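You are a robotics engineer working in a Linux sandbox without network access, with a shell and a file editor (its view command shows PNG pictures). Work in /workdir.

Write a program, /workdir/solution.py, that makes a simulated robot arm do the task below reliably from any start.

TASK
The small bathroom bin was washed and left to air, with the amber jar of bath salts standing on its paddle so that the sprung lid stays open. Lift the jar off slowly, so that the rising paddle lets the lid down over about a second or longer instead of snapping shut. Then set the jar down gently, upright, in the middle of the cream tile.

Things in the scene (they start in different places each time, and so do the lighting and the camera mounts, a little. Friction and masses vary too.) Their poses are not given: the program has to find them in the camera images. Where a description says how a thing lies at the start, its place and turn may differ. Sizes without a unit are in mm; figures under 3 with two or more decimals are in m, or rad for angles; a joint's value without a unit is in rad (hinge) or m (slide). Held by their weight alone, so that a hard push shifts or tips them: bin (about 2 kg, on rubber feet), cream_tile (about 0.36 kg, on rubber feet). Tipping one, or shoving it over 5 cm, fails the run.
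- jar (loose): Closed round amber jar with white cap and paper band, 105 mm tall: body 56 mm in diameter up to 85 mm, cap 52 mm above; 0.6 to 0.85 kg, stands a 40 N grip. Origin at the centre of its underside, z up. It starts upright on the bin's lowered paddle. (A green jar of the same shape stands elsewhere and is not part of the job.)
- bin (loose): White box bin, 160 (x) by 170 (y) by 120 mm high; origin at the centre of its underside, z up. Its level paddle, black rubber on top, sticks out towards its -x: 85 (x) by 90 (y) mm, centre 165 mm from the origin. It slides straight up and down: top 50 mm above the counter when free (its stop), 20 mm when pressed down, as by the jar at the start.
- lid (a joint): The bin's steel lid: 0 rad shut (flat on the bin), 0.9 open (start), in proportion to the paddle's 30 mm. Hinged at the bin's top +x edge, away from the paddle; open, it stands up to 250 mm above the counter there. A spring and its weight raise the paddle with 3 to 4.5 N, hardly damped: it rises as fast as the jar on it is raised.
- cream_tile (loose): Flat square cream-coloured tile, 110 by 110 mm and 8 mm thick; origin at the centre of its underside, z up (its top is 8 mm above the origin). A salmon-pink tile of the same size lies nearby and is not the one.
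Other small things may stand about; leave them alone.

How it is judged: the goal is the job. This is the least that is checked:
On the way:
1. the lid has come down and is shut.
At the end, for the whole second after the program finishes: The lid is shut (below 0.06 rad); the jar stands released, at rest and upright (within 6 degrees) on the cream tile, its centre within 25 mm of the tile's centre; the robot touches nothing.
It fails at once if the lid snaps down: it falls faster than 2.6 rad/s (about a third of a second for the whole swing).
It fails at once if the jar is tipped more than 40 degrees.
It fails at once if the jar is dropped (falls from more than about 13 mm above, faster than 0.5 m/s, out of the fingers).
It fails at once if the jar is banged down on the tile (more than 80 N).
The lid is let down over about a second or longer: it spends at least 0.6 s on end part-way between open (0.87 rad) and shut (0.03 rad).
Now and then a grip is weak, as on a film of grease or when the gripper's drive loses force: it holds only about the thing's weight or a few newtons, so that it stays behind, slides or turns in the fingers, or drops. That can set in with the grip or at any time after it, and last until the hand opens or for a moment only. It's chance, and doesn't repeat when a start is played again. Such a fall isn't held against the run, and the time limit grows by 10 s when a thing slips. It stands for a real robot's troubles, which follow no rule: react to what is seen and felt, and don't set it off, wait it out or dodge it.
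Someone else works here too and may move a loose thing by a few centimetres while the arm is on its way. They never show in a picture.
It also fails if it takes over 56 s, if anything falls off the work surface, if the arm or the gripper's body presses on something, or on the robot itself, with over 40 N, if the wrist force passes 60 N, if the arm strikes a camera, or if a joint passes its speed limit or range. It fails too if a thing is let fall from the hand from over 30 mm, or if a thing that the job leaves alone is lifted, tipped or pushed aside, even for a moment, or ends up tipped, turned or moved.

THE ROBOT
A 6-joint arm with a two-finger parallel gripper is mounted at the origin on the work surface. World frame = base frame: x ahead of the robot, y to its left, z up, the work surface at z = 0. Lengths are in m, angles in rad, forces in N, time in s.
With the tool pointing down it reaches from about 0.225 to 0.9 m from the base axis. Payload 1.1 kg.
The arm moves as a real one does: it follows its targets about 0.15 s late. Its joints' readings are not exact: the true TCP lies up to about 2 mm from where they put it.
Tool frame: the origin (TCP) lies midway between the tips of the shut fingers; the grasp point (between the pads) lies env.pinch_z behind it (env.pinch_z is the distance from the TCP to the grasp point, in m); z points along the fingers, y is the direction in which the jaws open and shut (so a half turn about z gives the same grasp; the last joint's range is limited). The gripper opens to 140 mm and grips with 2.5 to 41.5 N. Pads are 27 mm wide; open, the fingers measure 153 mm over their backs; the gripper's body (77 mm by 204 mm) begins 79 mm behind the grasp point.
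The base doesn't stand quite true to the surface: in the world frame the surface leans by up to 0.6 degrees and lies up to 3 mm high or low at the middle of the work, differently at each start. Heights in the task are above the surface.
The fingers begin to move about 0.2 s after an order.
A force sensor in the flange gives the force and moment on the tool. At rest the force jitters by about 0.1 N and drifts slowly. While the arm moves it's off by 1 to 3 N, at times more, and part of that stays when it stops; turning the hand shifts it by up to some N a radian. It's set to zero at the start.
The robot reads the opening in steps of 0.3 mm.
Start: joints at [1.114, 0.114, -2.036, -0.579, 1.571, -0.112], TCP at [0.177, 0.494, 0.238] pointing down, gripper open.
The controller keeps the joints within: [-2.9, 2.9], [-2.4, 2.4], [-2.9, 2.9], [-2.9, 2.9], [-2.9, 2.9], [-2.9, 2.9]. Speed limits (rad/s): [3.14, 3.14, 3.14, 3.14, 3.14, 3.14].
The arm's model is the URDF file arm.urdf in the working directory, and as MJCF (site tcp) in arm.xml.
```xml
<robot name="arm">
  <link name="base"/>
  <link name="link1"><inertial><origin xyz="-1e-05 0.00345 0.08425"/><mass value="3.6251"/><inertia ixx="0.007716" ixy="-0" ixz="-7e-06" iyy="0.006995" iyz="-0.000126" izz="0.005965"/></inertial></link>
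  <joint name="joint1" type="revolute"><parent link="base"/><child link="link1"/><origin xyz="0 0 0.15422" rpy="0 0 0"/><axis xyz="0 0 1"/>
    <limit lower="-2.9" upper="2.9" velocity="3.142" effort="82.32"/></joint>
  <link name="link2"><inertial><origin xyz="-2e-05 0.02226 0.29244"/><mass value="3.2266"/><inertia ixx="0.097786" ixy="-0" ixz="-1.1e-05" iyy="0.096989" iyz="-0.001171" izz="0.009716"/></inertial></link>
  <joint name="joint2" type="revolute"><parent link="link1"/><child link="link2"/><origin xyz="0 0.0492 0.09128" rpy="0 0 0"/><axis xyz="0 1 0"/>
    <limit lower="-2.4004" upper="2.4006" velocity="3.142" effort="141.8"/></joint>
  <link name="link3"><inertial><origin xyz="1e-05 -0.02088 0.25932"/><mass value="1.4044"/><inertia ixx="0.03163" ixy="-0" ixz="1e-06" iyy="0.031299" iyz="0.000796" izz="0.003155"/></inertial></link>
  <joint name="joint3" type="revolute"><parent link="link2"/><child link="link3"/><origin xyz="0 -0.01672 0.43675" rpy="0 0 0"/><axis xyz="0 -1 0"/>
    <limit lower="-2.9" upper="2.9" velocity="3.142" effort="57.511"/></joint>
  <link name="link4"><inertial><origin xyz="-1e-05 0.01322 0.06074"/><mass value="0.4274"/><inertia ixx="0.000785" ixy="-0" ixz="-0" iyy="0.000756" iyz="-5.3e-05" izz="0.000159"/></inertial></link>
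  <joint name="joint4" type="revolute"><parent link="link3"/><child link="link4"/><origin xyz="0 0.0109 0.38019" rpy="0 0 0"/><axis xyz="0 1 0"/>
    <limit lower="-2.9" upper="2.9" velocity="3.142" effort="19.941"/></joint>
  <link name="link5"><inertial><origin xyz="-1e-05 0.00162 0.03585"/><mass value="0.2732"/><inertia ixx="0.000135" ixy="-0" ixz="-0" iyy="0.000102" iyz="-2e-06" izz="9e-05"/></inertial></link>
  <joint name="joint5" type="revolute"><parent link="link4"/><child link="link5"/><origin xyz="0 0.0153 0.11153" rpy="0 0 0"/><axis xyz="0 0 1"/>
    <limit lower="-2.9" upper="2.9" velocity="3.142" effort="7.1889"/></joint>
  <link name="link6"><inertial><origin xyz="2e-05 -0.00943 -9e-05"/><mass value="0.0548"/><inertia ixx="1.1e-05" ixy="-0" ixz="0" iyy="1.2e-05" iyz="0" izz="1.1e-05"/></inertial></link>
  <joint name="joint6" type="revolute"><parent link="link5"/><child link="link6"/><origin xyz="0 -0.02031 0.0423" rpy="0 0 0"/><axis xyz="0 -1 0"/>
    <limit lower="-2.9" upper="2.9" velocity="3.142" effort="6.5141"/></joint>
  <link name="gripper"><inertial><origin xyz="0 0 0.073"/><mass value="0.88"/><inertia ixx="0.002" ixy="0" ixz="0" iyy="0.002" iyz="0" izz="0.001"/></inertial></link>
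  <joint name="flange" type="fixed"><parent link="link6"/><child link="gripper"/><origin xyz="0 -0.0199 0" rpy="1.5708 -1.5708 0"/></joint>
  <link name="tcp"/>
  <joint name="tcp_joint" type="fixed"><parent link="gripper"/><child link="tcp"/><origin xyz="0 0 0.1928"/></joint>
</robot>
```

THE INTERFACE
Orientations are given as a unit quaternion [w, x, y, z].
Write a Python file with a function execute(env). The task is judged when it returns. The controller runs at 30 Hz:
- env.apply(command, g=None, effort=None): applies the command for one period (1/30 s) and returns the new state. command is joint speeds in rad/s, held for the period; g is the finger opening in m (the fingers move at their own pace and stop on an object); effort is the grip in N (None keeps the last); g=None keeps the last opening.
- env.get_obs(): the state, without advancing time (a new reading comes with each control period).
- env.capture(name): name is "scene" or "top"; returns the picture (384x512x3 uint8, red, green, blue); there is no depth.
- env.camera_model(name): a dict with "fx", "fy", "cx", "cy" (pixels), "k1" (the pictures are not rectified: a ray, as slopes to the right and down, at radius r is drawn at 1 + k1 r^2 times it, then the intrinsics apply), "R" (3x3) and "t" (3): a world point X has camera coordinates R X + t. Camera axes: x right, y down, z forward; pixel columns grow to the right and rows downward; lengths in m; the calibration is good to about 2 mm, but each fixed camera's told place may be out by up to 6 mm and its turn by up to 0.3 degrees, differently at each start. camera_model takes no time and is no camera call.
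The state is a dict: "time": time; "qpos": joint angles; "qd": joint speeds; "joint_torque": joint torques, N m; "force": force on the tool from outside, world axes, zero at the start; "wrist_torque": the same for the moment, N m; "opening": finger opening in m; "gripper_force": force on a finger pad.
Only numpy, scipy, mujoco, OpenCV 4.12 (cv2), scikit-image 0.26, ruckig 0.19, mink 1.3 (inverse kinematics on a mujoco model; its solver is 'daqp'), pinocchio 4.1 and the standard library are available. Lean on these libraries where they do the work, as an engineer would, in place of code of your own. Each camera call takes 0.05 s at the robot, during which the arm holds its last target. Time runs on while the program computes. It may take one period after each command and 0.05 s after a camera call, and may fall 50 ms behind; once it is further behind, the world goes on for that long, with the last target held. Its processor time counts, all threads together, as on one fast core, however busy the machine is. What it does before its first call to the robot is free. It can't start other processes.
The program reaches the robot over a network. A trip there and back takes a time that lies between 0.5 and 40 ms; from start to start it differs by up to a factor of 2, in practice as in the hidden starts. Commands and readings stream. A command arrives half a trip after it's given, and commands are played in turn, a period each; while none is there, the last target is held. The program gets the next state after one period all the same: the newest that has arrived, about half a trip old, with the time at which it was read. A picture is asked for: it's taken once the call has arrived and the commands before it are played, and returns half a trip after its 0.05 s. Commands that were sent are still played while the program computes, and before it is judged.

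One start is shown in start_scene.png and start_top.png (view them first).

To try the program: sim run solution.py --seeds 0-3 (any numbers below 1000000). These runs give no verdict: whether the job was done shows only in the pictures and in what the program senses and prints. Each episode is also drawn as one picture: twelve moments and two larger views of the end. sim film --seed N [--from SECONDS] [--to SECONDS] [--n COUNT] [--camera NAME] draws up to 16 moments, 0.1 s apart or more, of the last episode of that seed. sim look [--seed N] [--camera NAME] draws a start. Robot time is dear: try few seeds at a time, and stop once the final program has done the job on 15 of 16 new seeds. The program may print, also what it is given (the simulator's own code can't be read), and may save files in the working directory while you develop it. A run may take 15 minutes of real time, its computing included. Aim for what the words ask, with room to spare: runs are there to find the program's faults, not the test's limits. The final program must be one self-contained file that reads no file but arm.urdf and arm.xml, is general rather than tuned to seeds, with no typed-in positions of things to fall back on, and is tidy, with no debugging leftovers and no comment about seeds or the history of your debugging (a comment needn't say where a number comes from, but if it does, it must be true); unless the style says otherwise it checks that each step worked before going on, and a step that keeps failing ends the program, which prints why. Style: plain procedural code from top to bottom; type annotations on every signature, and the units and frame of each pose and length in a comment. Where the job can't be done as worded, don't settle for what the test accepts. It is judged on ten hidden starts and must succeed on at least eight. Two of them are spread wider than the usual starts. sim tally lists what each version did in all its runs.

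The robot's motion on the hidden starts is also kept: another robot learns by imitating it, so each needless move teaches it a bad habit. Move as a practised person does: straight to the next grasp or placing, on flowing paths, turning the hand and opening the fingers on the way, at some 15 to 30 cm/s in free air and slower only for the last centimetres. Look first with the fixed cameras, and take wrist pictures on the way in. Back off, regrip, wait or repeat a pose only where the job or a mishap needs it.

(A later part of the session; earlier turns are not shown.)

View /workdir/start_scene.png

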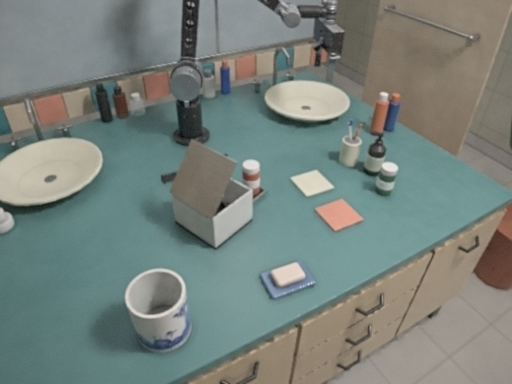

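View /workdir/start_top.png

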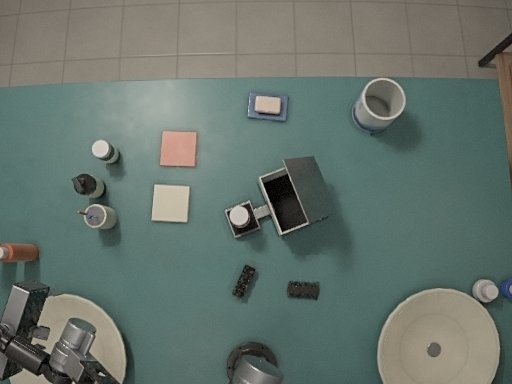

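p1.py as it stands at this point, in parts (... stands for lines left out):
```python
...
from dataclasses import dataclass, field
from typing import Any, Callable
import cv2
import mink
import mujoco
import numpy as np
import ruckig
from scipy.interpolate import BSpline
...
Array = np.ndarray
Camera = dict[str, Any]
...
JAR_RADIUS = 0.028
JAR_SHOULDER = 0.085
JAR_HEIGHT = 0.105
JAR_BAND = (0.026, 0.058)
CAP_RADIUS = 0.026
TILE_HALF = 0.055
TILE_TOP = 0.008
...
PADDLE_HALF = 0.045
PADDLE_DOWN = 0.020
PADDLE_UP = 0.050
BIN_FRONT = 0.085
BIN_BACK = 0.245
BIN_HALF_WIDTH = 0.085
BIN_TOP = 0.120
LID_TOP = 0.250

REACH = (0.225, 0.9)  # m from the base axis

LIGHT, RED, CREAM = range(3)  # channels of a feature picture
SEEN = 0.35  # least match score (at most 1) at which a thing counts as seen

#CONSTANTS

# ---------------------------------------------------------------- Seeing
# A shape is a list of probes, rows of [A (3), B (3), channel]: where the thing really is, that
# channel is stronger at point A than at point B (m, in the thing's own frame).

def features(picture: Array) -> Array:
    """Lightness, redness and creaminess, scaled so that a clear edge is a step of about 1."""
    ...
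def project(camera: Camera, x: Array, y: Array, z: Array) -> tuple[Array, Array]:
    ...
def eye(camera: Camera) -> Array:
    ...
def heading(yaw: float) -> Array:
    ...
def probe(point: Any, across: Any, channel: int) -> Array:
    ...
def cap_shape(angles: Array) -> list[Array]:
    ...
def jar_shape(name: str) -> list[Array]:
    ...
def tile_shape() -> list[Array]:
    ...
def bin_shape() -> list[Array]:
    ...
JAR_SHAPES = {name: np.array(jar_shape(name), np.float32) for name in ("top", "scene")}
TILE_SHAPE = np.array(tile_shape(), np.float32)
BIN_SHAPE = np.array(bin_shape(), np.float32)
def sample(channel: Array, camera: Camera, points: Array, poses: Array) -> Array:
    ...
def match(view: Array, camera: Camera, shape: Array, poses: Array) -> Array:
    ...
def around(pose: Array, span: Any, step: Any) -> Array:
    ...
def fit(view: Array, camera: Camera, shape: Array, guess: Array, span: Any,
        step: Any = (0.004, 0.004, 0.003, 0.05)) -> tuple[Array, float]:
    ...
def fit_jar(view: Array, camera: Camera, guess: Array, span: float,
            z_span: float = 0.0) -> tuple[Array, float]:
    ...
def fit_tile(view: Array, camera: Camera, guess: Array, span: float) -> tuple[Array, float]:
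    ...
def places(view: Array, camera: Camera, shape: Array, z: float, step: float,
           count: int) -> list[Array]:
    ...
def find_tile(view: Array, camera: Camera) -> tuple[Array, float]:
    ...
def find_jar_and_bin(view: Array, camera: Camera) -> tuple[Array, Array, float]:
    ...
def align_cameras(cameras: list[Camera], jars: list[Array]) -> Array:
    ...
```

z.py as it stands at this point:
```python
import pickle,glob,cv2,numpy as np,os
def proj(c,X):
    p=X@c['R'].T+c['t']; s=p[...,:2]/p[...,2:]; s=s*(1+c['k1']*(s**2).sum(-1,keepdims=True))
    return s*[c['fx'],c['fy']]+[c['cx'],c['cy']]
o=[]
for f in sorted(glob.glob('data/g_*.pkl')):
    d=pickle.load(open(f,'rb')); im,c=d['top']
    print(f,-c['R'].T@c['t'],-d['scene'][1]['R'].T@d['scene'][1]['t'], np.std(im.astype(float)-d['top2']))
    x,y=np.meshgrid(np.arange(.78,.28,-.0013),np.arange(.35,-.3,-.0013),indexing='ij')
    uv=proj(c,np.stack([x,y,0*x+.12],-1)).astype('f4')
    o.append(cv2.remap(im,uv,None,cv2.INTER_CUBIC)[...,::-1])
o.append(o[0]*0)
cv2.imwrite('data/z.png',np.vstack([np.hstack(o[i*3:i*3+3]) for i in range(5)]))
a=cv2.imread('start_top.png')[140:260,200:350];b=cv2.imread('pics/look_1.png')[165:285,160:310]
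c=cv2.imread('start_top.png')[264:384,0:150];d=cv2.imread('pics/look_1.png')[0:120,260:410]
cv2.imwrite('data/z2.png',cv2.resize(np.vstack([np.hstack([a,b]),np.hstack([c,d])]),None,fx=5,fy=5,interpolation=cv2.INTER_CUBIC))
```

```bash
cd /workdir; cat > consts.py <<'E'
PERIOD = 1 / 30  # s
FREE_SPEED = 0.28  # m/s
CARRY_SPEED = 0.2
NEAR_SPEED = 0.12
LID_SPEED = 0.018
TOUCH_SPEED = 0.012
GRIP_HEIGHT = 0.062  # m, of the grasp point above the jar's underside
GRIP_FORCE = 38.0  # N
WIDE = 0.11  # m, finger opening around the jar
ATTEMPTS = 4


@dataclass
class Robot:
    """What is known of the robot."""
    env: Any
    state: dict[str, Any]  # the newest reading
    cameras: dict[str, Camera]
    target: mink.Configuration  # joint targets sent so far, rad
    measured: mink.Configuration  # joint angles as read, rad
    hand: Array  # commanded hand pose, world
    velocity: Array = field(default_factory=lambda: np.zeros(4))  # of that pose, per s
    forces: list[Array] = field(default_factory=list)  # all wrist force readings, N, world
    tare: Array = field(default_factory=lambda: np.zeros(3))  # reading with an empty hand
E
cat > p2.py <<'E'


# ---------------------------------------------------------------- Moving

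def hand_pose(joints: mink.Configuration) -> Array:
    """The hand's world pose at these joint angles."""
    frame = joints.get_transform_frame_to_world("tcp", "site").as_matrix()
    return np.r_[frame[:3, 3], np.arctan2(frame[1, 0], frame[0, 0])]


def connect(env: Any) -> Robot:
    """Load the arm's model and take the first reading."""
    model = mujoco.MjModel.from_xml_path("arm.xml")
    state = env.get_obs()
    cameras = {name: {**env.camera_model(name), "name": name} for name in ("top", "scene")}
    target, measured = (mink.Configuration(model, np.array(state["qpos"])) for _ in range(2))
    return Robot(env, state, cameras, target, measured, hand_pose(target), forces=[state["force"]])


def step(robot: Robot, pose: Array, opening: float | None = None) -> None:
    """Send the hand to a world pose, and the fingers to an opening (m), for one period."""
    task = mink.FrameTask("tcp", "site", position_cost=1.0, orientation_cost=0.3)
    task.set_target(mink.SE3.from_rotation_and_translation(
        mink.SO3.from_rpy_radians(np.pi, 0.0, pose[3]), pose[:3]))
    before = robot.target.q
    for _ in range(2):
        robot.target.integrate_inplace(mink.solve_ik(robot.target, [task], 1.0, "daqp", 1e-5), 1.0)
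    speeds = (robot.target.q - before) / PERIOD
    speeds /= max(1.0, np.abs(speeds).max() / 2.0)
    robot.target.update(before + speeds * PERIOD)
    robot.state = robot.env.apply(speeds, opening, GRIP_FORCE)
    robot.measured.update(robot.state["qpos"])
    robot.forces.append(robot.state["force"])
    robot.velocity, robot.hand = (pose - robot.hand) / PERIOD, pose


def felt(robot: Robot, count: int = 2) -> Array:
    """The force (N, world) of outside things on the hand, over the last few readings."""
    return np.mean(robot.forces[-count:], axis=0) - robot.tare


def raised(pose: Array, height: float) -> Array:
    """The world pose that lies height (m) above this one."""
    return pose + [0, 0, height, 0]


def travel(robot: Robot, poses: list[Array], speed: float, end_speed: float = 0.0,
           opening: float | None = None, until: Callable[[Robot], bool] | None = None) -> bool:
    """Sweep past the world poses to the last one (speeds in m/s); False if until cut it short."""
    points = np.array([robot.hand, *poses])
    degree = min(2, len(poses))
    knots = np.r_[[0] * degree, np.linspace(0, 1, len(points) - degree + 1), [1] * degree]
    shares = np.linspace(0, 1, 200)
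    curve = BSpline(knots, points, degree)
    pieces = np.diff(curve(shares), axis=0) * [1, 1, 1, 0.15]  # a radian counts as 0.15 m
    lengths = np.r_[0, np.cumsum(np.linalg.norm(pieces, axis=1))]
    plan, timing = ruckig.InputParameter(1), ruckig.Trajectory(1)
    plan.current_velocity = [max(0.0, robot.velocity[:3] @ pieces[0, :3] / (lengths[1] + 1e-12))]
    plan.current_position, plan.target_position = [0.0], [lengths[-1]]
    plan.target_velocity, plan.max_velocity = [end_speed], [speed]
    plan.max_acceleration, plan.max_jerk = [0.7], [6.0]
    ruckig.Ruckig(1).calculate(plan, timing)
    for time in np.linspace(0, timing.duration, max(1, round(timing.duration / PERIOD)) + 1)[1:]:
        step(robot, curve(np.interp(timing.at_time(time)[0][0], lengths, shares)), opening)
        if until and until(robot):
            return False
    return True


def pause(robot: Robot, seconds: float, opening: float | None = None) -> None:
    """Hold the commanded pose."""
    for _ in range(round(seconds / PERIOD)):
        step(robot, robot.hand, opening)


def look(robot: Robot, name: str) -> tuple[Array, Camera]:
    """A fresh feature picture from the named camera, and that camera."""
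    return features(robot.env.capture(name)), robot.cameras[name]
E
cat > p3.py <<'E'

def execute(env):
    robot=connect(env)
    top,scene=look(robot,'top'),look(robot,'scene')
    jar,box,s=find_jar_and_bin(*top);j2,s2=fit_jar(*scene,jar,.03)
    jar=align_cameras([top[1],scene[1]],[jar,j2]);tile,ts=find_tile(*top)
    yaw=robot.hand[3]+(box[3]-robot.hand[3]+np.pi/2)%np.pi-np.pi/2
    g=np.r_[jar[:2],.02+GRIP_HEIGHT-env.pinch_z,yaw]
    travel(robot,[np.r_[g[:2],.27,yaw],raised(g,.115)],FREE_SPEED,.08,WIDE)
    print(jar,fit_jar(*look(robot,'scene'),jar,.06),fit_jar(*look(robot,'top'),jar,.06))
    travel(robot,[g],NEAR_SPEED);pause(robot,.2);pause(robot,1.2,0)
    travel(robot,[raised(g,.035)],LID_SPEED,LID_SPEED)
    print(fit_jar(*look(robot,'scene'),raised(jar,.03),0,.04),fit_tile(*look(robot,'top'),tile,.06),tile)
    e=np.r_[tile[:2],g[2]+.05,yaw]
    travel(robot,[raised(g,.05),e,raised(e,-.03)],CARRY_SPEED,.03)
    print(fit_tile(*look(robot,'scene'),tile,.06),fit_tile(*look(robot,'top'),tile,.06))
    travel(robot,[raised(e,-.055)],.08,TOUCH_SPEED)
    w=felt(robot,4)[2]
    travel(robot,[raised(e,-.075)],TOUCH_SPEED,until=lambda r:felt(r,1)[2]>w+3)
    pause(robot,.5);pause(robot,.8,WIDE)
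    travel(robot,[raised(robot.hand,.09)],.2);pause(robot,.2)
    print(fit_jar(*look(robot,'scene'),raised(tile,.008),.04));look(robot,'top')
E
cat > wrap.py <<'E'

import pickle as _p
_ex=execute
class _E:
    def __init__(s,e): s.e=e;s.pinch_z=e.pinch_z;s.log=[];s.pics=[];s.t=0
    def get_obs(s): return s.e.get_obs()
    def camera_model(s,n): return s.e.camera_model(n)
    def capture(s,n):
        im=s.e.capture(n);s.pics.append((s.t,n,im));return im
    def apply(s,c,g=None,effort=None):
        o=s.e.apply(c,g,effort);s.t=o['time'];s.log.append((np.array(c),g,o));return o
def execute(env):
    e=_E(env)
    try: _ex(e)
    finally:
        c={n:env.camera_model(n) for n in('top','scene')};k=int(abs(c['top']['t'][0])*1e9)%100000
        print('log',k);_p.dump((e.log,e.pics,c),open('data/r_%d.pkl'%k,'wb'))
E
cat > build.sh <<'E'
python3 - <<'P'
s=open('p1.py').read().replace('#CONSTANTS\n',open('consts.py').read()+'\n')+open('p2.py').read()+open('p3.py').read()
open('solution.py','w').write(s);open('dev.py','w').write(s+open('wrap.py').read())
P
E
cat > show.py <<'E'
import pickle,sys,numpy as np,mujoco,cv2
log,pics,c=pickle.load(open('data/r_%s.pkl'%sys.argv[1],'rb'))
a,b,n=(float(x) for x in sys.argv[2:5])
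m=mujoco.MjModel.from_xml_path('arm.xml');d=mujoco.MjData(m)
def fk(q): d.qpos[:]=q;mujoco.mj_kinematics(m,d);return d.site_xpos[0]*1e3
q=log[0][2]['qpos'].copy();f=lambda v,k:' '.join(f'{x:.{k}f}' for x in v)
for i,(cm,g,o) in enumerate(log):
    q+=cm/30
    if a<=o['time']<=b and i%int(n)==0: print('%.2f'%o['time'],'|',f(fk(q),1),'|',f(fk(o['qpos'])-fk(q),1),'| F',f(o['force'],1),'| T',f(o['wrist_torque'],2),'|',g,'%.1f %.1f'%(o['opening']*1e3,o['gripper_force']))
ims=[cv2.putText(im[...,::-1].copy(),'%.1f'%t,(5,20),0,.6,(0,255,255)) for t,_,im in pics]
while len(ims)%3: ims.append(ims[0]*0)
cv2.imwrite('data/z.png',np.vstack([np.hstack(ims[i:i+3]) for i in range(0,len(ims),3)]))
E
sh build.sh; sim run dev.py --seeds 0; python3 show.py 39539 0 20 2
```

View /workdir/data/z.png

```text
seed 0: ran (14.52 s)
  peaks (forces smoothed over 0.04 s; joint_speed as a share of its limit): {'wrist_N': 8.46, 'joint_speed': 0.2}
  printed:
    [ 0.60885387 -0.00597491  0.02       -3.02514203] (array([ 0.60929832, -0.00553046,  0.02      , -0.60371535]), 0.6235418158062433) (array([ 0.54796498, -0.04997491,  0.02      , -3.0340873 ]), 0.6032246748606364)
    (array([ 0.60885387, -0.00597491,  0.052     , -0.60371535]), 0.20433598049616408) (array([ 0.60222222,  0.30777778,  0.        , -0.28888889]), 0.9678913752237955) [ 0.60222222  0.30777778  0.         -0.28888889]
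    (array([ 0.60222222,  0.31      ,  0.        , -0.22222222]), 0.7213951746622721) (array([0.60888889, 0.31      , 0.        , 0.35555556]), 0.5676111380259196)
    (array([ 0.59822222,  0.31622222,  0.008     , -0.84577353]), 0.6054370362879866)
    log 39539
seed 0 drawn, picture: /workdir/pics/film_15_0.png
1 run
0.13 | 177.1 493.4 237.7 | -0.0 0.0 -0.0 | F -0.2 -0.2 0.2 | T 0.00 -0.00 0.00 | 0.11 139.8 0.0
0.20 | 177.8 492.6 237.8 | -0.6 0.8 0.0 | F -0.5 0.0 -0.4 | T -0.01 0.01 -0.00 | 0.11 139.8 0.0
0.27 | 180.0 490.0 237.9 | -2.7 3.6 0.3 | F -0.2 -0.1 -0.2 | T 0.01 0.02 0.01 | 0.11 139.8 0.0
0.33 | 184.3 485.1 238.3 | -6.2 7.7 0.2 | F -0.9 0.5 0.1 | T 0.02 0.04 0.00 | 0.11 137.2 0.0
0.40 | 190.6 477.7 238.7 | -10.1 12.2 -0.1 | F -1.2 0.7 0.6 | T 0.03 0.04 -0.00 | 0.11 126.3 0.0
0.47 | 199.0 468.1 239.3 | -14.1 16.9 -0.5 | F -0.8 0.7 -0.2 | T 0.05 0.05 0.01 | 0.11 114.8 0.0
0.53 | 209.3 456.1 240.0 | -18.1 21.6 -0.7 | F -0.9 1.6 -1.8 | T 0.05 0.04 -0.00 | 0.11 111.1 0.0
0.60 | 221.1 442.5 240.8 | -21.4 25.8 -0.8 | F -1.6 0.4 -0.0 | T 0.03 0.04 -0.01 | 0.11 110.2 0.0
0.67 | 233.2 428.5 241.5 | -23.3 28.5 -0.6 | F -0.7 1.2 0.6 | T 0.03 0.03 0.01 | 0.11 110.2 0.0
0.73 | 245.4 414.4 242.3 | -24.0 29.8 -0.3 | F -1.6 -0.4 -0.1 | T 0.03 0.01 -0.01 | 0.11 109.9 0.0
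0.80 | 257.6 400.3 242.9 | -24.2 30.2 -0.1 | F -1.0 0.7 -0.8 | T 0.01 0.02 0.00 | 0.11 109.9 0.0
0.87 | 269.7 386.2 243.6 | -24.2 30.3 0.1 | F -0.5 -0.5 -0.9 | T 0.00 0.01 -0.01 | 0.11 109.9 0.0
0.93 | 281.9 372.2 244.1 | -24.2 30.3 0.2 | F -0.4 -0.2 -1.7 | T 0.00 0.00 -0.01 | 0.11 109.9 0.0
1.00 | 294.1 358.1 244.7 | -24.2 30.3 0.3 | F 0.2 0.5 -1.0 | T 0.00 0.01 -0.01 | 0.11 109.9 0.0
1.07 | 306.2 344.0 245.1 | -24.2 30.2 0.4 | F -0.3 2.0 0.1 | T -0.01 0.00 -0.00 | 0.11 109.9 0.0
1.13 | 318.4 329.9 245.6 | -24.2 30.2 0.6 | F 0.8 1.1 -0.4 | T 0.01 -0.00 -0.01 | 0.11 109.9 0.0
1.20 | 330.6 315.9 245.9 | -24.2 30.2 0.7 | F 1.3 1.5 -0.6 | T -0.00 -0.00 0.00 | 0.11 109.9 0.0
1.27 | 342.8 301.8 246.2 | -24.2 30.1 0.8 | F -0.4 0.5 -0.2 | T 0.00 0.01 -0.01 | 0.11 109.9 0.0
1.33 | 354.9 287.7 246.4 | -24.2 30.1 1.0 | F -1.4 0.6 -0.5 | T 0.01 0.00 -0.01 | 0.11 109.9 0.0
1.40 | 367.1 273.6 246.6 | -24.2 30.1 1.1 | F 0.2 2.0 -0.7 | T 0.01 -0.00 0.00 | 0.11 109.9 0.0
1.47 | 379.3 259.5 246.6 | -24.4 29.9 1.0 | F 0.5 0.2 -0.6 | T 0.01 -0.01 -0.00 | 0.11 109.9 0.0
1.53 | 391.5 245.5 246.6 | -25.0 29.6 1.0 | F -0.9 1.0 -0.7 | T 0.00 0.02 -0.00 | 0.11 109.9 0.0
1.60 | 403.6 231.4 246.5 | -25.2 29.5 1.2 | F 0.3 1.5 0.3 | T 0.01 -0.00 -0.01 | 0.11 109.9 0.0
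1.67 | 415.8 217.3 246.3 | -25.2 29.5 1.5 | F 1.1 -0.6 0.2 | T 0.01 0.00 -0.00 | 0.11 109.9 0.0
1.73 | 428.0 203.2 246.0 | -25.4 29.4 1.6 | F 1.4 1.1 -0.1 | T -0.00 -0.02 -0.00 | 0.11 109.9 0.0
1.80 | 440.2 189.1 245.5 | -25.6 29.3 1.7 | F -0.5 0.8 -0.5 | T -0.01 -0.01 -0.01 | 0.11 109.9 0.0
1.87 | 452.3 175.1 244.9 | -25.7 29.3 1.9 | F 1.2 -0.1 0.0 | T 0.01 -0.02 -0.00 | 0.11 109.9 0.0
1.93 | 464.5 161.0 244.2 | -25.7 29.3 2.3 | F 1.8 0.3 0.6 | T 0.01 -0.01 -0.00 | 0.11 109.9 0.0
2.00 | 476.6 146.9 243.3 | -25.7 29.4 2.6 | F 0.5 -0.2 0.3 | T -0.00 -0.01 0.00 | 0.11 109.9 0.0
2.07 | 488.8 132.9 242.1 | -25.8 29.3 3.0 | F 0.8 -0.8 -0.6 | T -0.01 -0.01 0.00 | 0.11 109.9 0.0
2.13 | 500.9 118.8 240.8 | -25.8 29.3 3.5 | F -0.0 0.4 0.8 | T 0.01 -0.02 -0.01 | 0.11 109.9 0.0
2.20 | 513.1 104.8 239.2 | -25.8 29.3 4.0 | F -1.1 -0.4 0.2 | T 0.01 -0.01 -0.01 | 0.11 109.9 0.0
2.27 | 525.2 90.8 237.3 | -25.7 29.3 4.6 | F 0.4 0.8 1.0 | T 0.01 -0.01 -0.00 | 0.11 109.9 0.0
2.33 | 537.3 76.8 235.0 | -25.7 29.2 5.4 | F 1.2 2.0 0.2 | T -0.00 -0.02 -0.00 | 0.11 109.9 0.0
2.40 | 549.3 62.9 232.2 | -25.6 29.1 6.3 | F 0.7 -0.1 -1.0 | T 0.00 -0.01 -0.01 | 0.11 109.9 0.0
2.47 | 561.3 49.1 228.7 | -25.5 29.0 7.5 | F 0.7 0.6 0.2 | T 0.01 -0.02 -0.01 | 0.11 109.9 0.0
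2.53 | 573.1 35.4 224.5 | -25.3 28.8 9.0 | F -2.2 -0.3 0.6 | T -0.00 -0.01 -0.01 | 0.11 109.9 0.0
2.60 | 584.5 22.2 219.0 | -24.7 28.1 11.0 | F 0.2 -1.1 -0.0 | T -0.01 -0.03 -0.00 | 0.11 109.9 0.0
2.67 | 594.4 10.8 212.5 | -22.8 25.9 13.3 | F 0.9 0.0 -0.1 | T -0.01 -0.04 -0.01 | 0.11 109.9 0.0
2.73 | 601.8 2.2 205.3 | -19.0 21.5 15.3 | F 2.1 0.7 -1.5 | T -0.04 -0.05 0.00 | 0.11 109.9 0.0
2.80 | 606.3 -3.1 197.7 | -14.0 15.6 16.4 | F 2.4 -0.6 -1.2 | T -0.06 -0.06 0.00 | 0.11 109.9 0.0
2.87 | 608.4 -5.4 191.1 | -8.8 9.2 15.8 | F 1.4 -1.5 0.5 | T -0.05 -0.07 -0.00 | 0.11 109.9 0.0
2.93 | 608.9 -6.0 185.5 | -4.6 4.1 13.9 | F 1.7 -0.1 0.1 | T -0.04 -0.08 -0.00 | 0.11 109.9 0.0
3.11 | 608.9 -6.0 179.9 | 0.1 0.1 7.8 | F 1.6 0.5 -0.1 | T -0.00 -0.04 -0.00 | None 109.9 0.0
3.17 | 608.9 -6.0 172.7 | 1.1 -0.0 13.4 | F 0.8 -0.3 0.2 | T 0.01 -0.02 -0.01 | None 109.9 0.0
3.24 | 608.9 -6.0 164.8 | 1.6 -0.1 17.3 | F 1.3 -0.5 1.1 | T -0.01 -0.04 -0.00 | None 109.9 0.0
3.31 | 608.9 -6.0 156.8 | 1.5 -0.1 18.4 | F 1.8 -1.1 0.1 | T -0.01 -0.03 -0.01 | None 109.9 0.0
3.38 | 608.9 -6.0 148.8 | 1.1 -0.0 17.9 | F 0.4 -0.9 -0.3 | T -0.00 -0.03 -0.00 | None 109.9 0.0
3.44 | 608.9 -6.0 140.9 | 0.8 -0.0 17.3 | F 0.8 -0.2 0.9 | T -0.01 -0.02 -0.00 | None 109.9 0.0
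3.51 | 608.9 -6.0 132.9 | 0.7 0.0 16.9 | F 1.7 0.2 -0.8 | T 0.00 -0.04 -0.01 | None 109.9 0.0
3.58 | 608.9 -6.0 124.9 | 0.7 0.0 16.8 | F 1.2 -0.6 -0.1 | T -0.01 -0.02 -0.00 | None 109.9 0.0
3.64 | 608.9 -6.0 117.0 | 0.7 0.0 16.8 | F 0.3 -0.4 -1.2 | T -0.00 -0.04 -0.01 | None 109.9 0.0
3.71 | 608.9 -6.0 109.0 | 0.7 0.0 16.8 | F 0.9 -1.1 0.1 | T -0.01 -0.03 -0.00 | None 109.9 0.0
3.77 | 608.9 -6.0 101.0 | 0.7 0.0 16.8 | F 1.2 -0.8 0.7 | T -0.02 -0.03 0.00 | None 109.9 0.0
3.84 | 608.9 -6.0 93.1 | 0.7 0.0 16.8 | F 1.4 -0.0 0.5 | T 0.00 -0.02 -0.00 | None 109.9 0.0
3.91 | 608.9 -6.0 85.1 | 0.8 -0.0 16.9 | F 1.7 0.1 -0.5 | T -0.00 -0.03 -0.01 | None 109.9 0.0
3.98 | 608.9 -6.0 77.8 | 0.9 -0.0 16.2 | F 0.8 -0.4 0.0 | T -0.01 -0.03 -0.01 | None 109.9 0.0
4.04 | 608.9 -6.0 72.8 | 0.8 -0.0 13.4 | F 1.0 -0.2 0.7 | T -0.00 -0.03 -0.01 | None 109.9 0.0
4.11 | 608.9 -6.0 70.8 | 0.6 0.0 8.4 | F 1.5 -0.4 0.1 | T 0.00 -0.04 -0.00 | None 109.9 0.0
4.17 | 608.9 -6.0 70.5 | 0.3 0.0 3.6 | F 0.9 -0.7 -0.3 | T 0.00 -0.03 -0.01 | None 109.9 0.0
4.24 | 608.9 -6.0 70.5 | 0.3 0.0 1.2 | F 1.1 -0.5 0.2 | T -0.02 -0.03 -0.01 | None 109.9 0.0
4.31 | 608.9 -6.0 70.5 | 0.7 0.0 0.8 | F 1.3 -0.3 -0.6 | T -0.01 -0.04 -0.00 | None 109.9 0.0
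4.38 | 608.9 -6.0 70.5 | 1.0 -0.0 1.0 | F 0.9 -0.2 -0.1 | T -0.01 -0.03 -0.00 | None 109.9 0.0
4.44 | 608.9 -6.0 70.5 | 1.0 -0.0 1.0 | F 1.0 -0.3 -0.2 | T -0.01 -0.03 0.00 | 0 109.9 0.0
4.51 | 608.9 -6.0 70.5 | 1.1 -0.0 1.0 | F 0.9 -0.4 -0.3 | T -0.01 -0.03 -0.00 | 0 109.9 0.0
4.58 | 608.9 -6.0 70.5 | 1.1 -0.0 1.0 | F 0.9 -0.2 -0.3 | T -0.02 -0.04 0.00 | 0 109.9 0.0
4.64 | 608.9 -6.0 70.5 | 1.1 -0.0 1.0 | F 1.1 -0.4 -0.1 | T -0.00 -0.03 -0.01 | 0 102.7 0.0
4.71 | 608.9 -6.0 70.5 | 1.1 -0.0 1.0 | F 0.9 -0.3 -0.2 | T -0.01 -0.03 -0.01 | 0 89.8 0.0
4.78 | 608.9 -6.0 70.5 | 1.1 -0.0 1.0 | F 0.8 -0.4 -0.1 | T -0.00 -0.03 0.00 | 0 75.8 0.0
4.84 | 608.9 -6.0 70.5 | 1.1 -0.0 1.0 | F 0.9 -0.1 0.0 | T -0.01 -0.03 -0.01 | 0 61.4 0.0
4.91 | 608.9 -6.0 70.5 | 1.3 -0.2 1.1 | F 2.2 -0.9 0.9 | T -0.05 -0.04 -0.01 | 0 55.1 38.0
4.97 | 608.9 -6.0 70.5 | 1.3 -0.2 1.1 | F 1.6 -0.8 0.8 | T -0.06 -0.03 -0.00 | 0 55.1 38.0
5.04 | 608.9 -6.0 70.5 | 1.3 -0.2 1.1 | F 1.2 -1.0 1.0 | T -0.06 -0.03 -0.01 | 0 55.1 38.0
5.11 | 608.9 -6.0 70.5 | 1.3 -0.2 1.1 | F 1.3 -0.9 1.3 | T -0.06 -0.03 -0.01 | 0 55.1 38.0
5.17 | 608.9 -6.0 70.5 | 1.3 -0.2 1.1 | F 1.2 -0.8 1.9 | T -0.05 0.01 -0.01 | 0 55.1 38.0
5.24 | 608.9 -6.0 70.5 | 1.3 -0.2 1.1 | F 1.2 -0.7 2.1 | T -0.05 0.02 -0.01 | 0 55.1 38.0
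5.31 | 608.9 -6.0 70.5 | 1.3 -0.2 1.0 | F 1.2 -0.7 2.1 | T -0.04 0.02 -0.01 | 0 55.1 38.0
5.38 | 608.9 -6.0 70.5 | 1.3 -0.2 1.0 | F 1.2 -0.5 2.6 | T -0.03 0.03 -0.01 | 0 55.1 38.0
5.44 | 608.9 -6.0 70.5 | 1.3 -0.2 1.0 | F 0.9 -0.5 3.0 | T -0.03 0.04 -0.01 | 0 55.1 38.0
5.51 | 608.9 -6.0 70.5 | 1.3 -0.2 1.0 | F 1.2 -0.6 3.1 | T -0.03 0.05 -0.01 | 0 55.1 38.0
5.58 | 608.9 -6.0 70.5 | 1.3 -0.2 1.0 | F 1.3 -0.6 2.8 | T -0.02 0.05 -0.01 | 0 55.1 38.0
5.64 | 608.9 -6.0 70.8 | 1.3 -0.2 0.7 | F 1.2 -0.6 3.2 | T -0.02 0.06 -0.01 | None 55.1 38.0
5.71 | 608.9 -6.0 71.9 | 1.3 -0.2 -0.4 | F 1.4 -0.7 3.5 | T -0.03 0.02 -0.01 | None 55.1 38.0
5.78 | 608.9 -6.0 73.1 | 1.2 -0.2 -1.6 | F 3.2 -1.0 3.5 | T -0.12 -0.43 -0.01 | None 55.1 38.0
5.84 | 608.9 -6.0 74.3 | 0.6 -0.2 -2.7 | F 3.6 -0.9 0.1 | T -0.06 -0.46 -0.01 | None 55.1 38.0
5.91 | 608.9 -6.0 75.5 | -0.3 -0.0 -3.8 | F 2.2 -0.5 -3.3 | T -0.07 -0.37 0.00 | None 55.1 38.0
5.97 | 608.9 -6.0 76.7 | -0.7 0.0 -4.2 | F 2.2 -0.6 -3.0 | T -0.08 -0.39 -0.00 | None 55.1 38.0
6.04 | 608.9 -6.0 77.9 | -0.7 0.0 -4.0 | F 2.4 -0.5 -3.0 | T -0.07 -0.39 -0.01 | None 55.1 38.0
6.11 | 608.9 -6.0 79.1 | -0.8 0.1 -3.7 | F 2.0 -0.2 -3.2 | T -0.09 -0.38 0.00 | None 55.1 38.0
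6.17 | 608.9 -6.0 80.3 | -0.7 0.0 -3.5 | F 1.2 -0.5 -2.8 | T -0.09 -0.21 -0.01 | None 55.1 38.0
6.24 | 608.9 -6.0 81.5 | -0.7 0.1 -3.3 | F 0.3 -0.4 -3.5 | T -0.07 -0.04 -0.02 | None 55.1 38.0
6.31 | 608.9 -6.0 82.7 | -0.7 0.1 -3.2 | F -0.4 -0.7 -3.7 | T -0.06 0.12 -0.02 | None 55.1 38.0
6.38 | 608.9 -6.0 83.9 | -0.6 0.1 -3.1 | F 0.3 -0.3 -3.9 | T -0.04 0.17 -0.00 | None 55.1 38.0
6.44 | 608.9 -6.0 85.1 | -0.3 0.1 -2.9 | F -0.4 -0.1 -3.9 | T 0.00 0.18 -0.00 | None 55.1 38.0
6.51 | 608.9 -6.0 86.3 | -0.0 0.1 -2.6 | F -0.9 -0.5 -3.6 | T 0.05 0.23 -0.00 | None 55.1 38.0
6.58 | 608.9 -6.0 87.5 | 0.2 0.1 -2.4 | F -0.5 -0.2 -3.8 | T 0.09 0.25 -0.00 | None 55.1 38.0
6.64 | 608.9 -6.0 88.7 | 0.3 0.1 -2.3 | F 0.2 -0.2 -3.5 | T 0.10 0.27 0.00 | None 55.1 38.0
6.71 | 608.9 -6.0 89.9 | 0.4 0.1 -2.2 | F 0.3 0.2 -3.7 | T 0.10 0.26 0.00 | None 55.1 38.0
6.78 | 608.9 -6.0 91.1 | 0.5 0.0 -2.2 | F -0.3 -0.2 -4.0 | T 0.09 0.28 0.01 | None 55.1 38.0
6.84 | 608.9 -6.0 92.3 | 0.6 0.0 -2.1 | F 0.0 -0.1 -3.9 | T 0.09 0.28 0.01 | None 55.1 38.0
6.91 | 608.9 -6.0 93.5 | 0.7 0.0 -2.0 | F -0.5 0.4 -3.6 | T 0.08 0.27 0.01 | None 55.1 38.0
6.97 | 608.9 -6.0 94.7 | 0.7 0.0 -2.0 | F -0.1 0.0 -3.8 | T 0.08 0.27 -0.00 | None 55.1 38.0
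7.04 | 608.9 -6.0 95.9 | 0.7 0.0 -2.0 | F 0.0 -0.2 -4.0 | T 0.06 0.26 0.00 | None 55.1 38.0
7.11 | 608.9 -6.0 97.1 | 0.8 0.0 -2.0 | F -0.3 0.3 -4.0 | T 0.07 0.26 0.00 | None 55.1 38.0
7.17 | 608.9 -6.0 98.3 | 0.8 0.0 -1.9 | F -0.2 0.3 -4.1 | T 0.06 0.24 0.00 | None 55.1 38.0
7.24 | 608.9 -6.0 99.5 | 0.8 0.0 -1.9 | F 0.5 0.3 -4.8 | T 0.06 0.24 -0.00 | None 55.1 38.0
7.31 | 608.9 -6.0 100.7 | 0.8 -0.0 -1.9 | F 0.5 -0.1 -4.5 | T 0.05 0.23 -0.01 | None 55.1 38.0
7.38 | 608.9 -6.0 101.9 | 0.8 -0.0 -1.9 | F 0.7 -0.0 -4.5 | T 0.07 0.24 0.01 | None 55.1 38.0
7.44 | 608.9 -6.0 103.1 | 0.8 -0.0 -1.9 | F -0.1 0.2 -4.8 | T 0.07 0.22 0.01 | None 55.1 38.0
7.51 | 608.9 -6.0 104.3 | 0.6 -0.1 -2.1 | F 0.9 0.1 -7.7 | T 0.00 -0.03 -0.01 | None 55.1 38.0
7.58 | 608.9 -6.0 105.5 | 0.2 -0.0 -2.7 | F 1.2 0.2 -8.0 | T 0.01 -0.02 -0.01 | None 55.1 38.0
7.74 | 608.8 -5.6 106.9 | 0.6 -0.4 -1.4 | F 1.1 0.2 -7.4 | T 0.01 -0.06 -0.01 | None 55.1 38.0
7.81 | 608.8 -3.3 109.2 | 0.7 -2.7 -3.0 | F 1.4 0.1 -8.0 | T 0.02 -0.05 -0.01 | None 55.1 38.0
7.88 | 608.7 2.3 111.6 | 0.6 -8.2 -4.3 | F 1.2 -0.4 -7.8 | T -0.10 -0.02 -0.00 | None 55.1 38.0
7.94 | 608.5 11.3 113.8 | 0.7 -15.0 -4.5 | F 0.6 -1.2 -7.2 | T -0.17 -0.02 0.00 | None 55.1 38.0
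8.01 | 608.2 23.1 115.6 | 1.2 -21.4 -3.8 | F 0.6 -2.2 -7.6 | T -0.17 -0.03 -0.01 | None 55.1 38.0
8.07 | 608.0 36.2 117.0 | 1.6 -25.6 -2.7 | F 1.2 -0.2 -7.5 | T -0.13 -0.05 0.00 | None 55.1 38.0
8.14 | 607.7 49.4 118.0 | 1.8 -27.2 -1.7 | F -0.0 -1.5 -7.0 | T -0.06 -0.04 -0.01 | None 55.1 38.0
8.21 | 607.4 62.7 118.8 | 1.7 -27.3 -1.0 | F -0.7 0.5 -6.3 | T -0.00 -0.03 0.00 | None 55.1 38.0
8.28 | 607.1 75.9 119.3 | 1.6 -27.1 -0.6 | F 1.5 -0.3 -7.3 | T 0.01 -0.03 -0.00 | None 55.1 38.0
8.34 | 606.8 89.2 119.8 | 1.5 -27.0 -0.2 | F 0.3 -1.2 -6.0 | T 0.00 -0.02 -0.00 | None 55.1 38.0
8.41 | 606.6 102.4 120.1 | 1.5 -26.9 0.5 | F 0.8 -0.9 -6.7 | T 0.01 -0.01 -0.01 | None 55.1 38.0
8.47 | 606.3 115.7 120.3 | 1.7 -26.8 1.3 | F -0.1 -0.9 -6.3 | T 0.00 -0.05 0.00 | None 55.1 38.0
8.54 | 606.0 128.9 120.4 | 1.7 -26.8 1.7 | F 1.1 -0.3 -7.5 | T 0.01 -0.03 -0.00 | None 55.1 38.0
8.61 | 605.7 142.2 120.5 | 1.7 -26.8 1.9 | F 0.8 -1.7 -8.5 | T 0.00 -0.02 -0.00 | None 55.1 38.0
8.68 | 605.4 155.5 120.5 | 1.6 -26.8 1.9 | F 1.4 -1.3 -8.1 | T -0.00 -0.03 -0.00 | None 55.1 38.0
8.74 | 605.2 168.7 120.4 | 1.5 -26.7 2.1 | F 2.1 -0.4 -6.7 | T 0.01 -0.02 0.00 | None 55.1 38.0
8.81 | 604.9 182.0 120.2 | 1.5 -26.7 2.3 | F 1.4 -0.2 -8.0 | T 0.01 -0.02 -0.00 | None 55.1 38.0
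8.88 | 604.6 195.2 119.8 | 1.5 -26.7 2.6 | F 0.5 -0.5 -8.6 | T 0.01 -0.03 -0.00 | None 55.1 38.0
8.94 | 604.3 208.5 119.3 | 1.4 -26.7 2.9 | F -0.4 -1.2 -7.5 | T 0.00 -0.01 -0.00 | None 55.1 38.0
9.01 | 604.0 221.7 118.5 | 1.4 -26.6 3.3 | F 1.2 -0.5 -6.1 | T -0.01 -0.02 -0.00 | None 55.1 38.0
9.07 | 603.8 234.9 117.5 | 1.4 -26.6 3.8 | F 0.7 -1.2 -6.5 | T -0.00 -0.02 0.00 | None 55.1 38.0
9.14 | 603.5 248.1 116.1 | 1.4 -26.5 4.4 | F 1.8 -0.5 -6.2 | T -0.01 -0.03 -0.01 | None 55.1 38.0
9.21 | 603.2 261.2 114.3 | 1.4 -26.4 5.2 | F -0.2 -1.7 -8.3 | T 0.00 -0.02 0.00 | None 55.1 38.0
9.28 | 602.9 274.3 111.8 | 1.4 -26.3 6.1 | F 1.2 -0.4 -6.4 | T 0.00 -0.02 -0.01 | None 55.1 38.0
9.34 | 602.7 286.8 108.4 | 1.5 -25.8 7.4 | F 1.8 -0.0 -7.1 | T 0.01 -0.03 -0.01 | None 55.1 38.0
9.41 | 602.4 297.3 104.0 | 1.5 -23.5 9.0 | F 0.3 -0.4 -5.1 | T 0.02 -0.02 0.00 | None 55.1 38.0
9.47 | 602.3 304.2 98.9 | 1.3 -18.2 10.4 | F 1.3 -0.2 -5.9 | T 0.11 -0.08 0.00 | None 55.1 38.0
9.54 | 602.2 307.1 94.4 | 0.7 -11.1 10.2 | F 1.2 0.8 -8.3 | T 0.16 -0.00 0.00 | None 55.1 38.0
9.61 | 602.2 307.7 91.5 | 0.3 -5.0 7.9 | F 2.4 0.4 -5.9 | T 0.18 -0.03 -0.00 | None 55.1 38.0
9.78 | 602.2 307.8 89.5 | -0.2 -0.5 1.5 | F 0.7 -0.1 -7.7 | T 0.03 -0.01 -0.00 | None 55.1 38.0
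9.84 | 602.2 307.8 86.5 | 0.3 -0.4 4.0 | F 1.0 -0.4 -6.5 | T -0.00 -0.02 -0.01 | None 55.1 38.0
9.91 | 602.2 307.8 81.8 | 1.1 -0.1 8.2 | F 0.7 -0.2 -6.5 | T 0.01 -0.03 -0.01 | None 55.1 38.0
9.97 | 602.2 307.8 76.6 | 1.9 0.3 11.5 | F -0.1 -0.1 -6.4 | T -0.01 -0.01 0.00 | None 55.1 38.0
10.04 | 602.2 307.8 71.5 | 2.5 0.5 12.9 | F 1.1 0.8 -6.6 | T 0.03 -0.07 -0.01 | None 55.1 38.0
10.11 | 602.2 307.8 67.6 | 2.2 0.4 11.3 | F 1.4 -0.3 -6.9 | T 0.02 -0.04 0.00 | None 55.1 38.0
10.18 | 602.2 307.8 65.9 | 1.4 0.1 7.2 | F 0.8 0.4 -7.5 | T 0.00 -0.02 -0.01 | None 55.1 38.0
10.24 | 602.2 307.8 65.1 | 0.7 -0.2 3.5 | F 0.1 0.5 -7.4 | T 0.01 -0.01 0.00 | None 55.1 38.0
10.31 | 602.2 307.8 64.3 | 0.5 -0.2 2.0 | F 0.9 -0.7 -7.7 | T -0.00 -0.01 -0.01 | None 55.1 38.0
10.38 | 602.2 307.8 63.5 | 0.8 0.1 2.1 | F 1.0 -0.3 -7.0 | T 0.01 -0.02 -0.00 | None 55.1 38.0
10.44 | 602.2 307.8 62.7 | 1.1 0.3 2.6 | F 0.9 0.4 -6.7 | T 0.02 -0.03 -0.01 | None 55.1 38.0
10.51 | 602.2 307.8 61.9 | 1.2 0.5 2.9 | F 1.1 -0.0 -6.7 | T 0.02 -0.03 -0.00 | None 55.1 38.0
10.57 | 602.2 307.8 61.1 | 1.2 0.5 2.9 | F 0.8 -0.3 -6.6 | T 0.01 -0.02 -0.01 | None 55.1 38.0
10.64 | 602.2 307.8 60.3 | 1.0 0.4 2.7 | F 1.1 -0.9 -7.0 | T 0.01 -0.03 -0.01 | None 55.1 38.0
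10.71 | 602.2 307.8 59.5 | 0.9 0.4 2.6 | F 1.1 -0.4 -6.7 | T 0.01 -0.02 -0.01 | None 55.1 38.0
10.78 | 602.2 307.8 59.1 | 1.1 0.6 2.6 | F -3.8 -1.7 1.6 | T -0.23 1.17 0.04 | None 55.1 38.0
10.84 | 602.2 307.8 59.1 | 1.2 0.7 2.6 | F -4.7 -2.4 2.8 | T -0.43 1.44 0.05 | None 55.1 38.0
10.91 | 602.2 307.8 59.1 | 1.2 0.8 2.6 | F -5.5 -2.8 4.1 | T -0.49 1.68 0.06 | None 55.1 38.0
10.97 | 602.2 307.8 59.1 | 1.2 0.8 2.6 | F -5.8 -3.2 4.3 | T -0.53 1.69 0.07 | None 55.1 38.0
11.04 | 602.2 307.8 59.1 | 1.2 0.8 2.6 | F -6.1 -2.8 4.4 | T -0.52 1.70 0.07 | None 55.1 38.0
11.11 | 602.2 307.8 59.1 | 1.2 0.8 2.6 | F -6.2 -2.8 4.3 | T -0.52 1.72 0.07 | None 55.1 38.0
11.18 | 602.2 307.8 59.1 | 1.2 0.8 2.6 | F -6.2 -3.0 4.2 | T -0.52 1.72 0.07 | None 55.1 38.0
11.24 | 602.2 307.8 59.1 | 1.2 0.8 2.6 | F -5.9 -2.9 4.1 | T -0.53 1.72 0.07 | None 55.1 38.0
11.31 | 602.2 307.8 59.1 | 1.2 0.8 2.6 | F -6.1 -2.8 4.1 | T -0.53 1.72 0.07 | 0.11 55.1 38.0
11.38 | 602.2 307.8 59.1 | 1.2 0.8 2.6 | F -6.0 -3.1 4.1 | T -0.52 1.72 0.07 | 0.11 55.1 38.0
11.44 | 602.2 307.8 59.1 | 1.2 0.8 2.6 | F -6.0 -3.0 4.3 | T -0.53 1.72 0.07 | 0.11 55.1 38.0
11.51 | 602.2 307.8 59.1 | 2.4 1.2 3.3 | F 1.1 0.2 -0.2 | T 0.02 -0.04 -0.01 | 0.11 62.6 0.0
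11.57 | 602.2 307.8 59.1 | 2.4 1.2 3.1 | F 0.8 -0.1 0.2 | T 0.01 -0.02 0.00 | 0.11 75.2 0.0
11.64 | 602.2 307.8 59.1 | 2.3 1.2 2.7 | F 0.6 -0.4 0.7 | T -0.01 -0.02 -0.02 | 0.11 89.3 0.0
11.71 | 602.2 307.8 59.1 | 2.1 1.1 2.2 | F 0.9 -0.3 0.4 | T -0.01 -0.03 -0.01 | 0.11 103.0 0.0
11.78 | 602.2 307.8 59.1 | 1.9 1.0 1.9 | F 1.2 -0.3 0.3 | T -0.00 -0.03 -0.00 | 0.11 108.2 0.0
11.84 | 602.2 307.8 59.1 | 1.8 0.9 1.6 | F 0.9 -0.5 0.0 | T -0.00 -0.03 -0.01 | 0.11 109.6 0.0
11.91 | 602.2 307.8 59.1 | 1.7 0.9 1.5 | F 1.2 -0.3 0.3 | T -0.00 -0.04 -0.01 | 0.11 109.9 0.0
11.97 | 602.2 307.8 59.1 | 1.6 0.8 1.4 | F 1.4 -0.5 -0.1 | T -0.00 -0.05 -0.01 | 0.11 109.9 0.0
12.04 | 602.2 307.8 59.1 | 1.4 0.8 1.2 | F 1.1 -0.3 -0.0 | T -0.01 -0.04 -0.02 | 0.11 109.9 0.0
12.11 | 602.2 307.8 59.3 | 1.1 0.7 0.7 | F 1.3 -0.3 0.0 | T -0.00 -0.04 -0.00 | None 109.9 0.0
12.18 | 602.2 307.8 61.3 | 1.0 0.6 -1.4 | F 1.3 -0.4 -0.1 | T -0.01 -0.04 -0.01 | None 109.9 0.0
12.24 | 602.2 307.8 66.2 | 0.6 0.4 -6.4 | F 1.2 0.1 -0.5 | T -0.01 -0.02 -0.01 | None 109.9 0.0
12.31 | 602.2 307.8 74.0 | -0.1 0.1 -13.0 | F 1.1 -0.1 -0.6 | T 0.00 -0.04 -0.00 | None 109.9 0.0
12.38 | 602.2 307.8 84.8 | -0.9 -0.2 -19.7 | F 0.6 0.1 -1.8 | T -0.00 -0.02 0.00 | None 109.9 0.0
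12.44 | 602.2 307.8 97.5 | -1.0 -0.2 -24.6 | F -0.2 0.6 -0.4 | T -0.00 -0.03 -0.01 | None 109.9 0.0
12.51 | 602.2 307.8 110.6 | -0.5 0.0 -26.5 | F 0.4 1.6 -1.4 | T -0.02 -0.04 0.00 | None 109.9 0.0
12.57 | 602.2 307.8 123.3 | 0.1 0.2 -26.4 | F 1.1 1.2 -0.5 | T -0.01 -0.04 -0.01 | None 109.9 0.0
12.64 | 602.2 307.8 134.1 | 0.4 0.4 -24.1 | F 0.3 0.5 0.3 | T 0.00 -0.04 -0.01 | None 109.9 0.0
12.71 | 602.2 307.8 142.0 | 0.7 0.5 -19.3 | F 0.6 -1.3 0.6 | T -0.00 -0.03 0.00 | None 109.9 0.0
12.78 | 602.2 307.8 146.8 | 0.9 0.6 -13.1 | F 0.9 0.1 -0.5 | T -0.01 -0.05 -0.00 | None 109.9 0.0
12.84 | 602.2 307.8 148.8 | 1.1 0.6 -6.8 | F 0.2 -0.1 0.7 | T -0.01 -0.02 0.00 | None 109.9 0.0
12.91 | 602.2 307.8 149.1 | 1.1 0.7 -2.1 | F 0.9 -0.5 0.0 | T -0.02 -0.03 -0.01 | None 109.9 0.0
12.97 | 602.2 307.8 149.1 | 0.9 0.6 -0.1 | F 1.4 -0.4 0.3 | T -0.02 -0.04 0.00 | None 109.9 0.0
13.04 | 602.2 307.8 149.1 | 0.5 0.4 0.0 | F 1.3 -0.3 0.2 | T -0.01 -0.04 0.00 | None 109.9 0.0
13.11 | 602.2 307.8 149.1 | 0.3 0.3 -0.2 | F 1.3 0.1 -0.3 | T -0.01 -0.04 -0.01 | None 109.9 0.0
```

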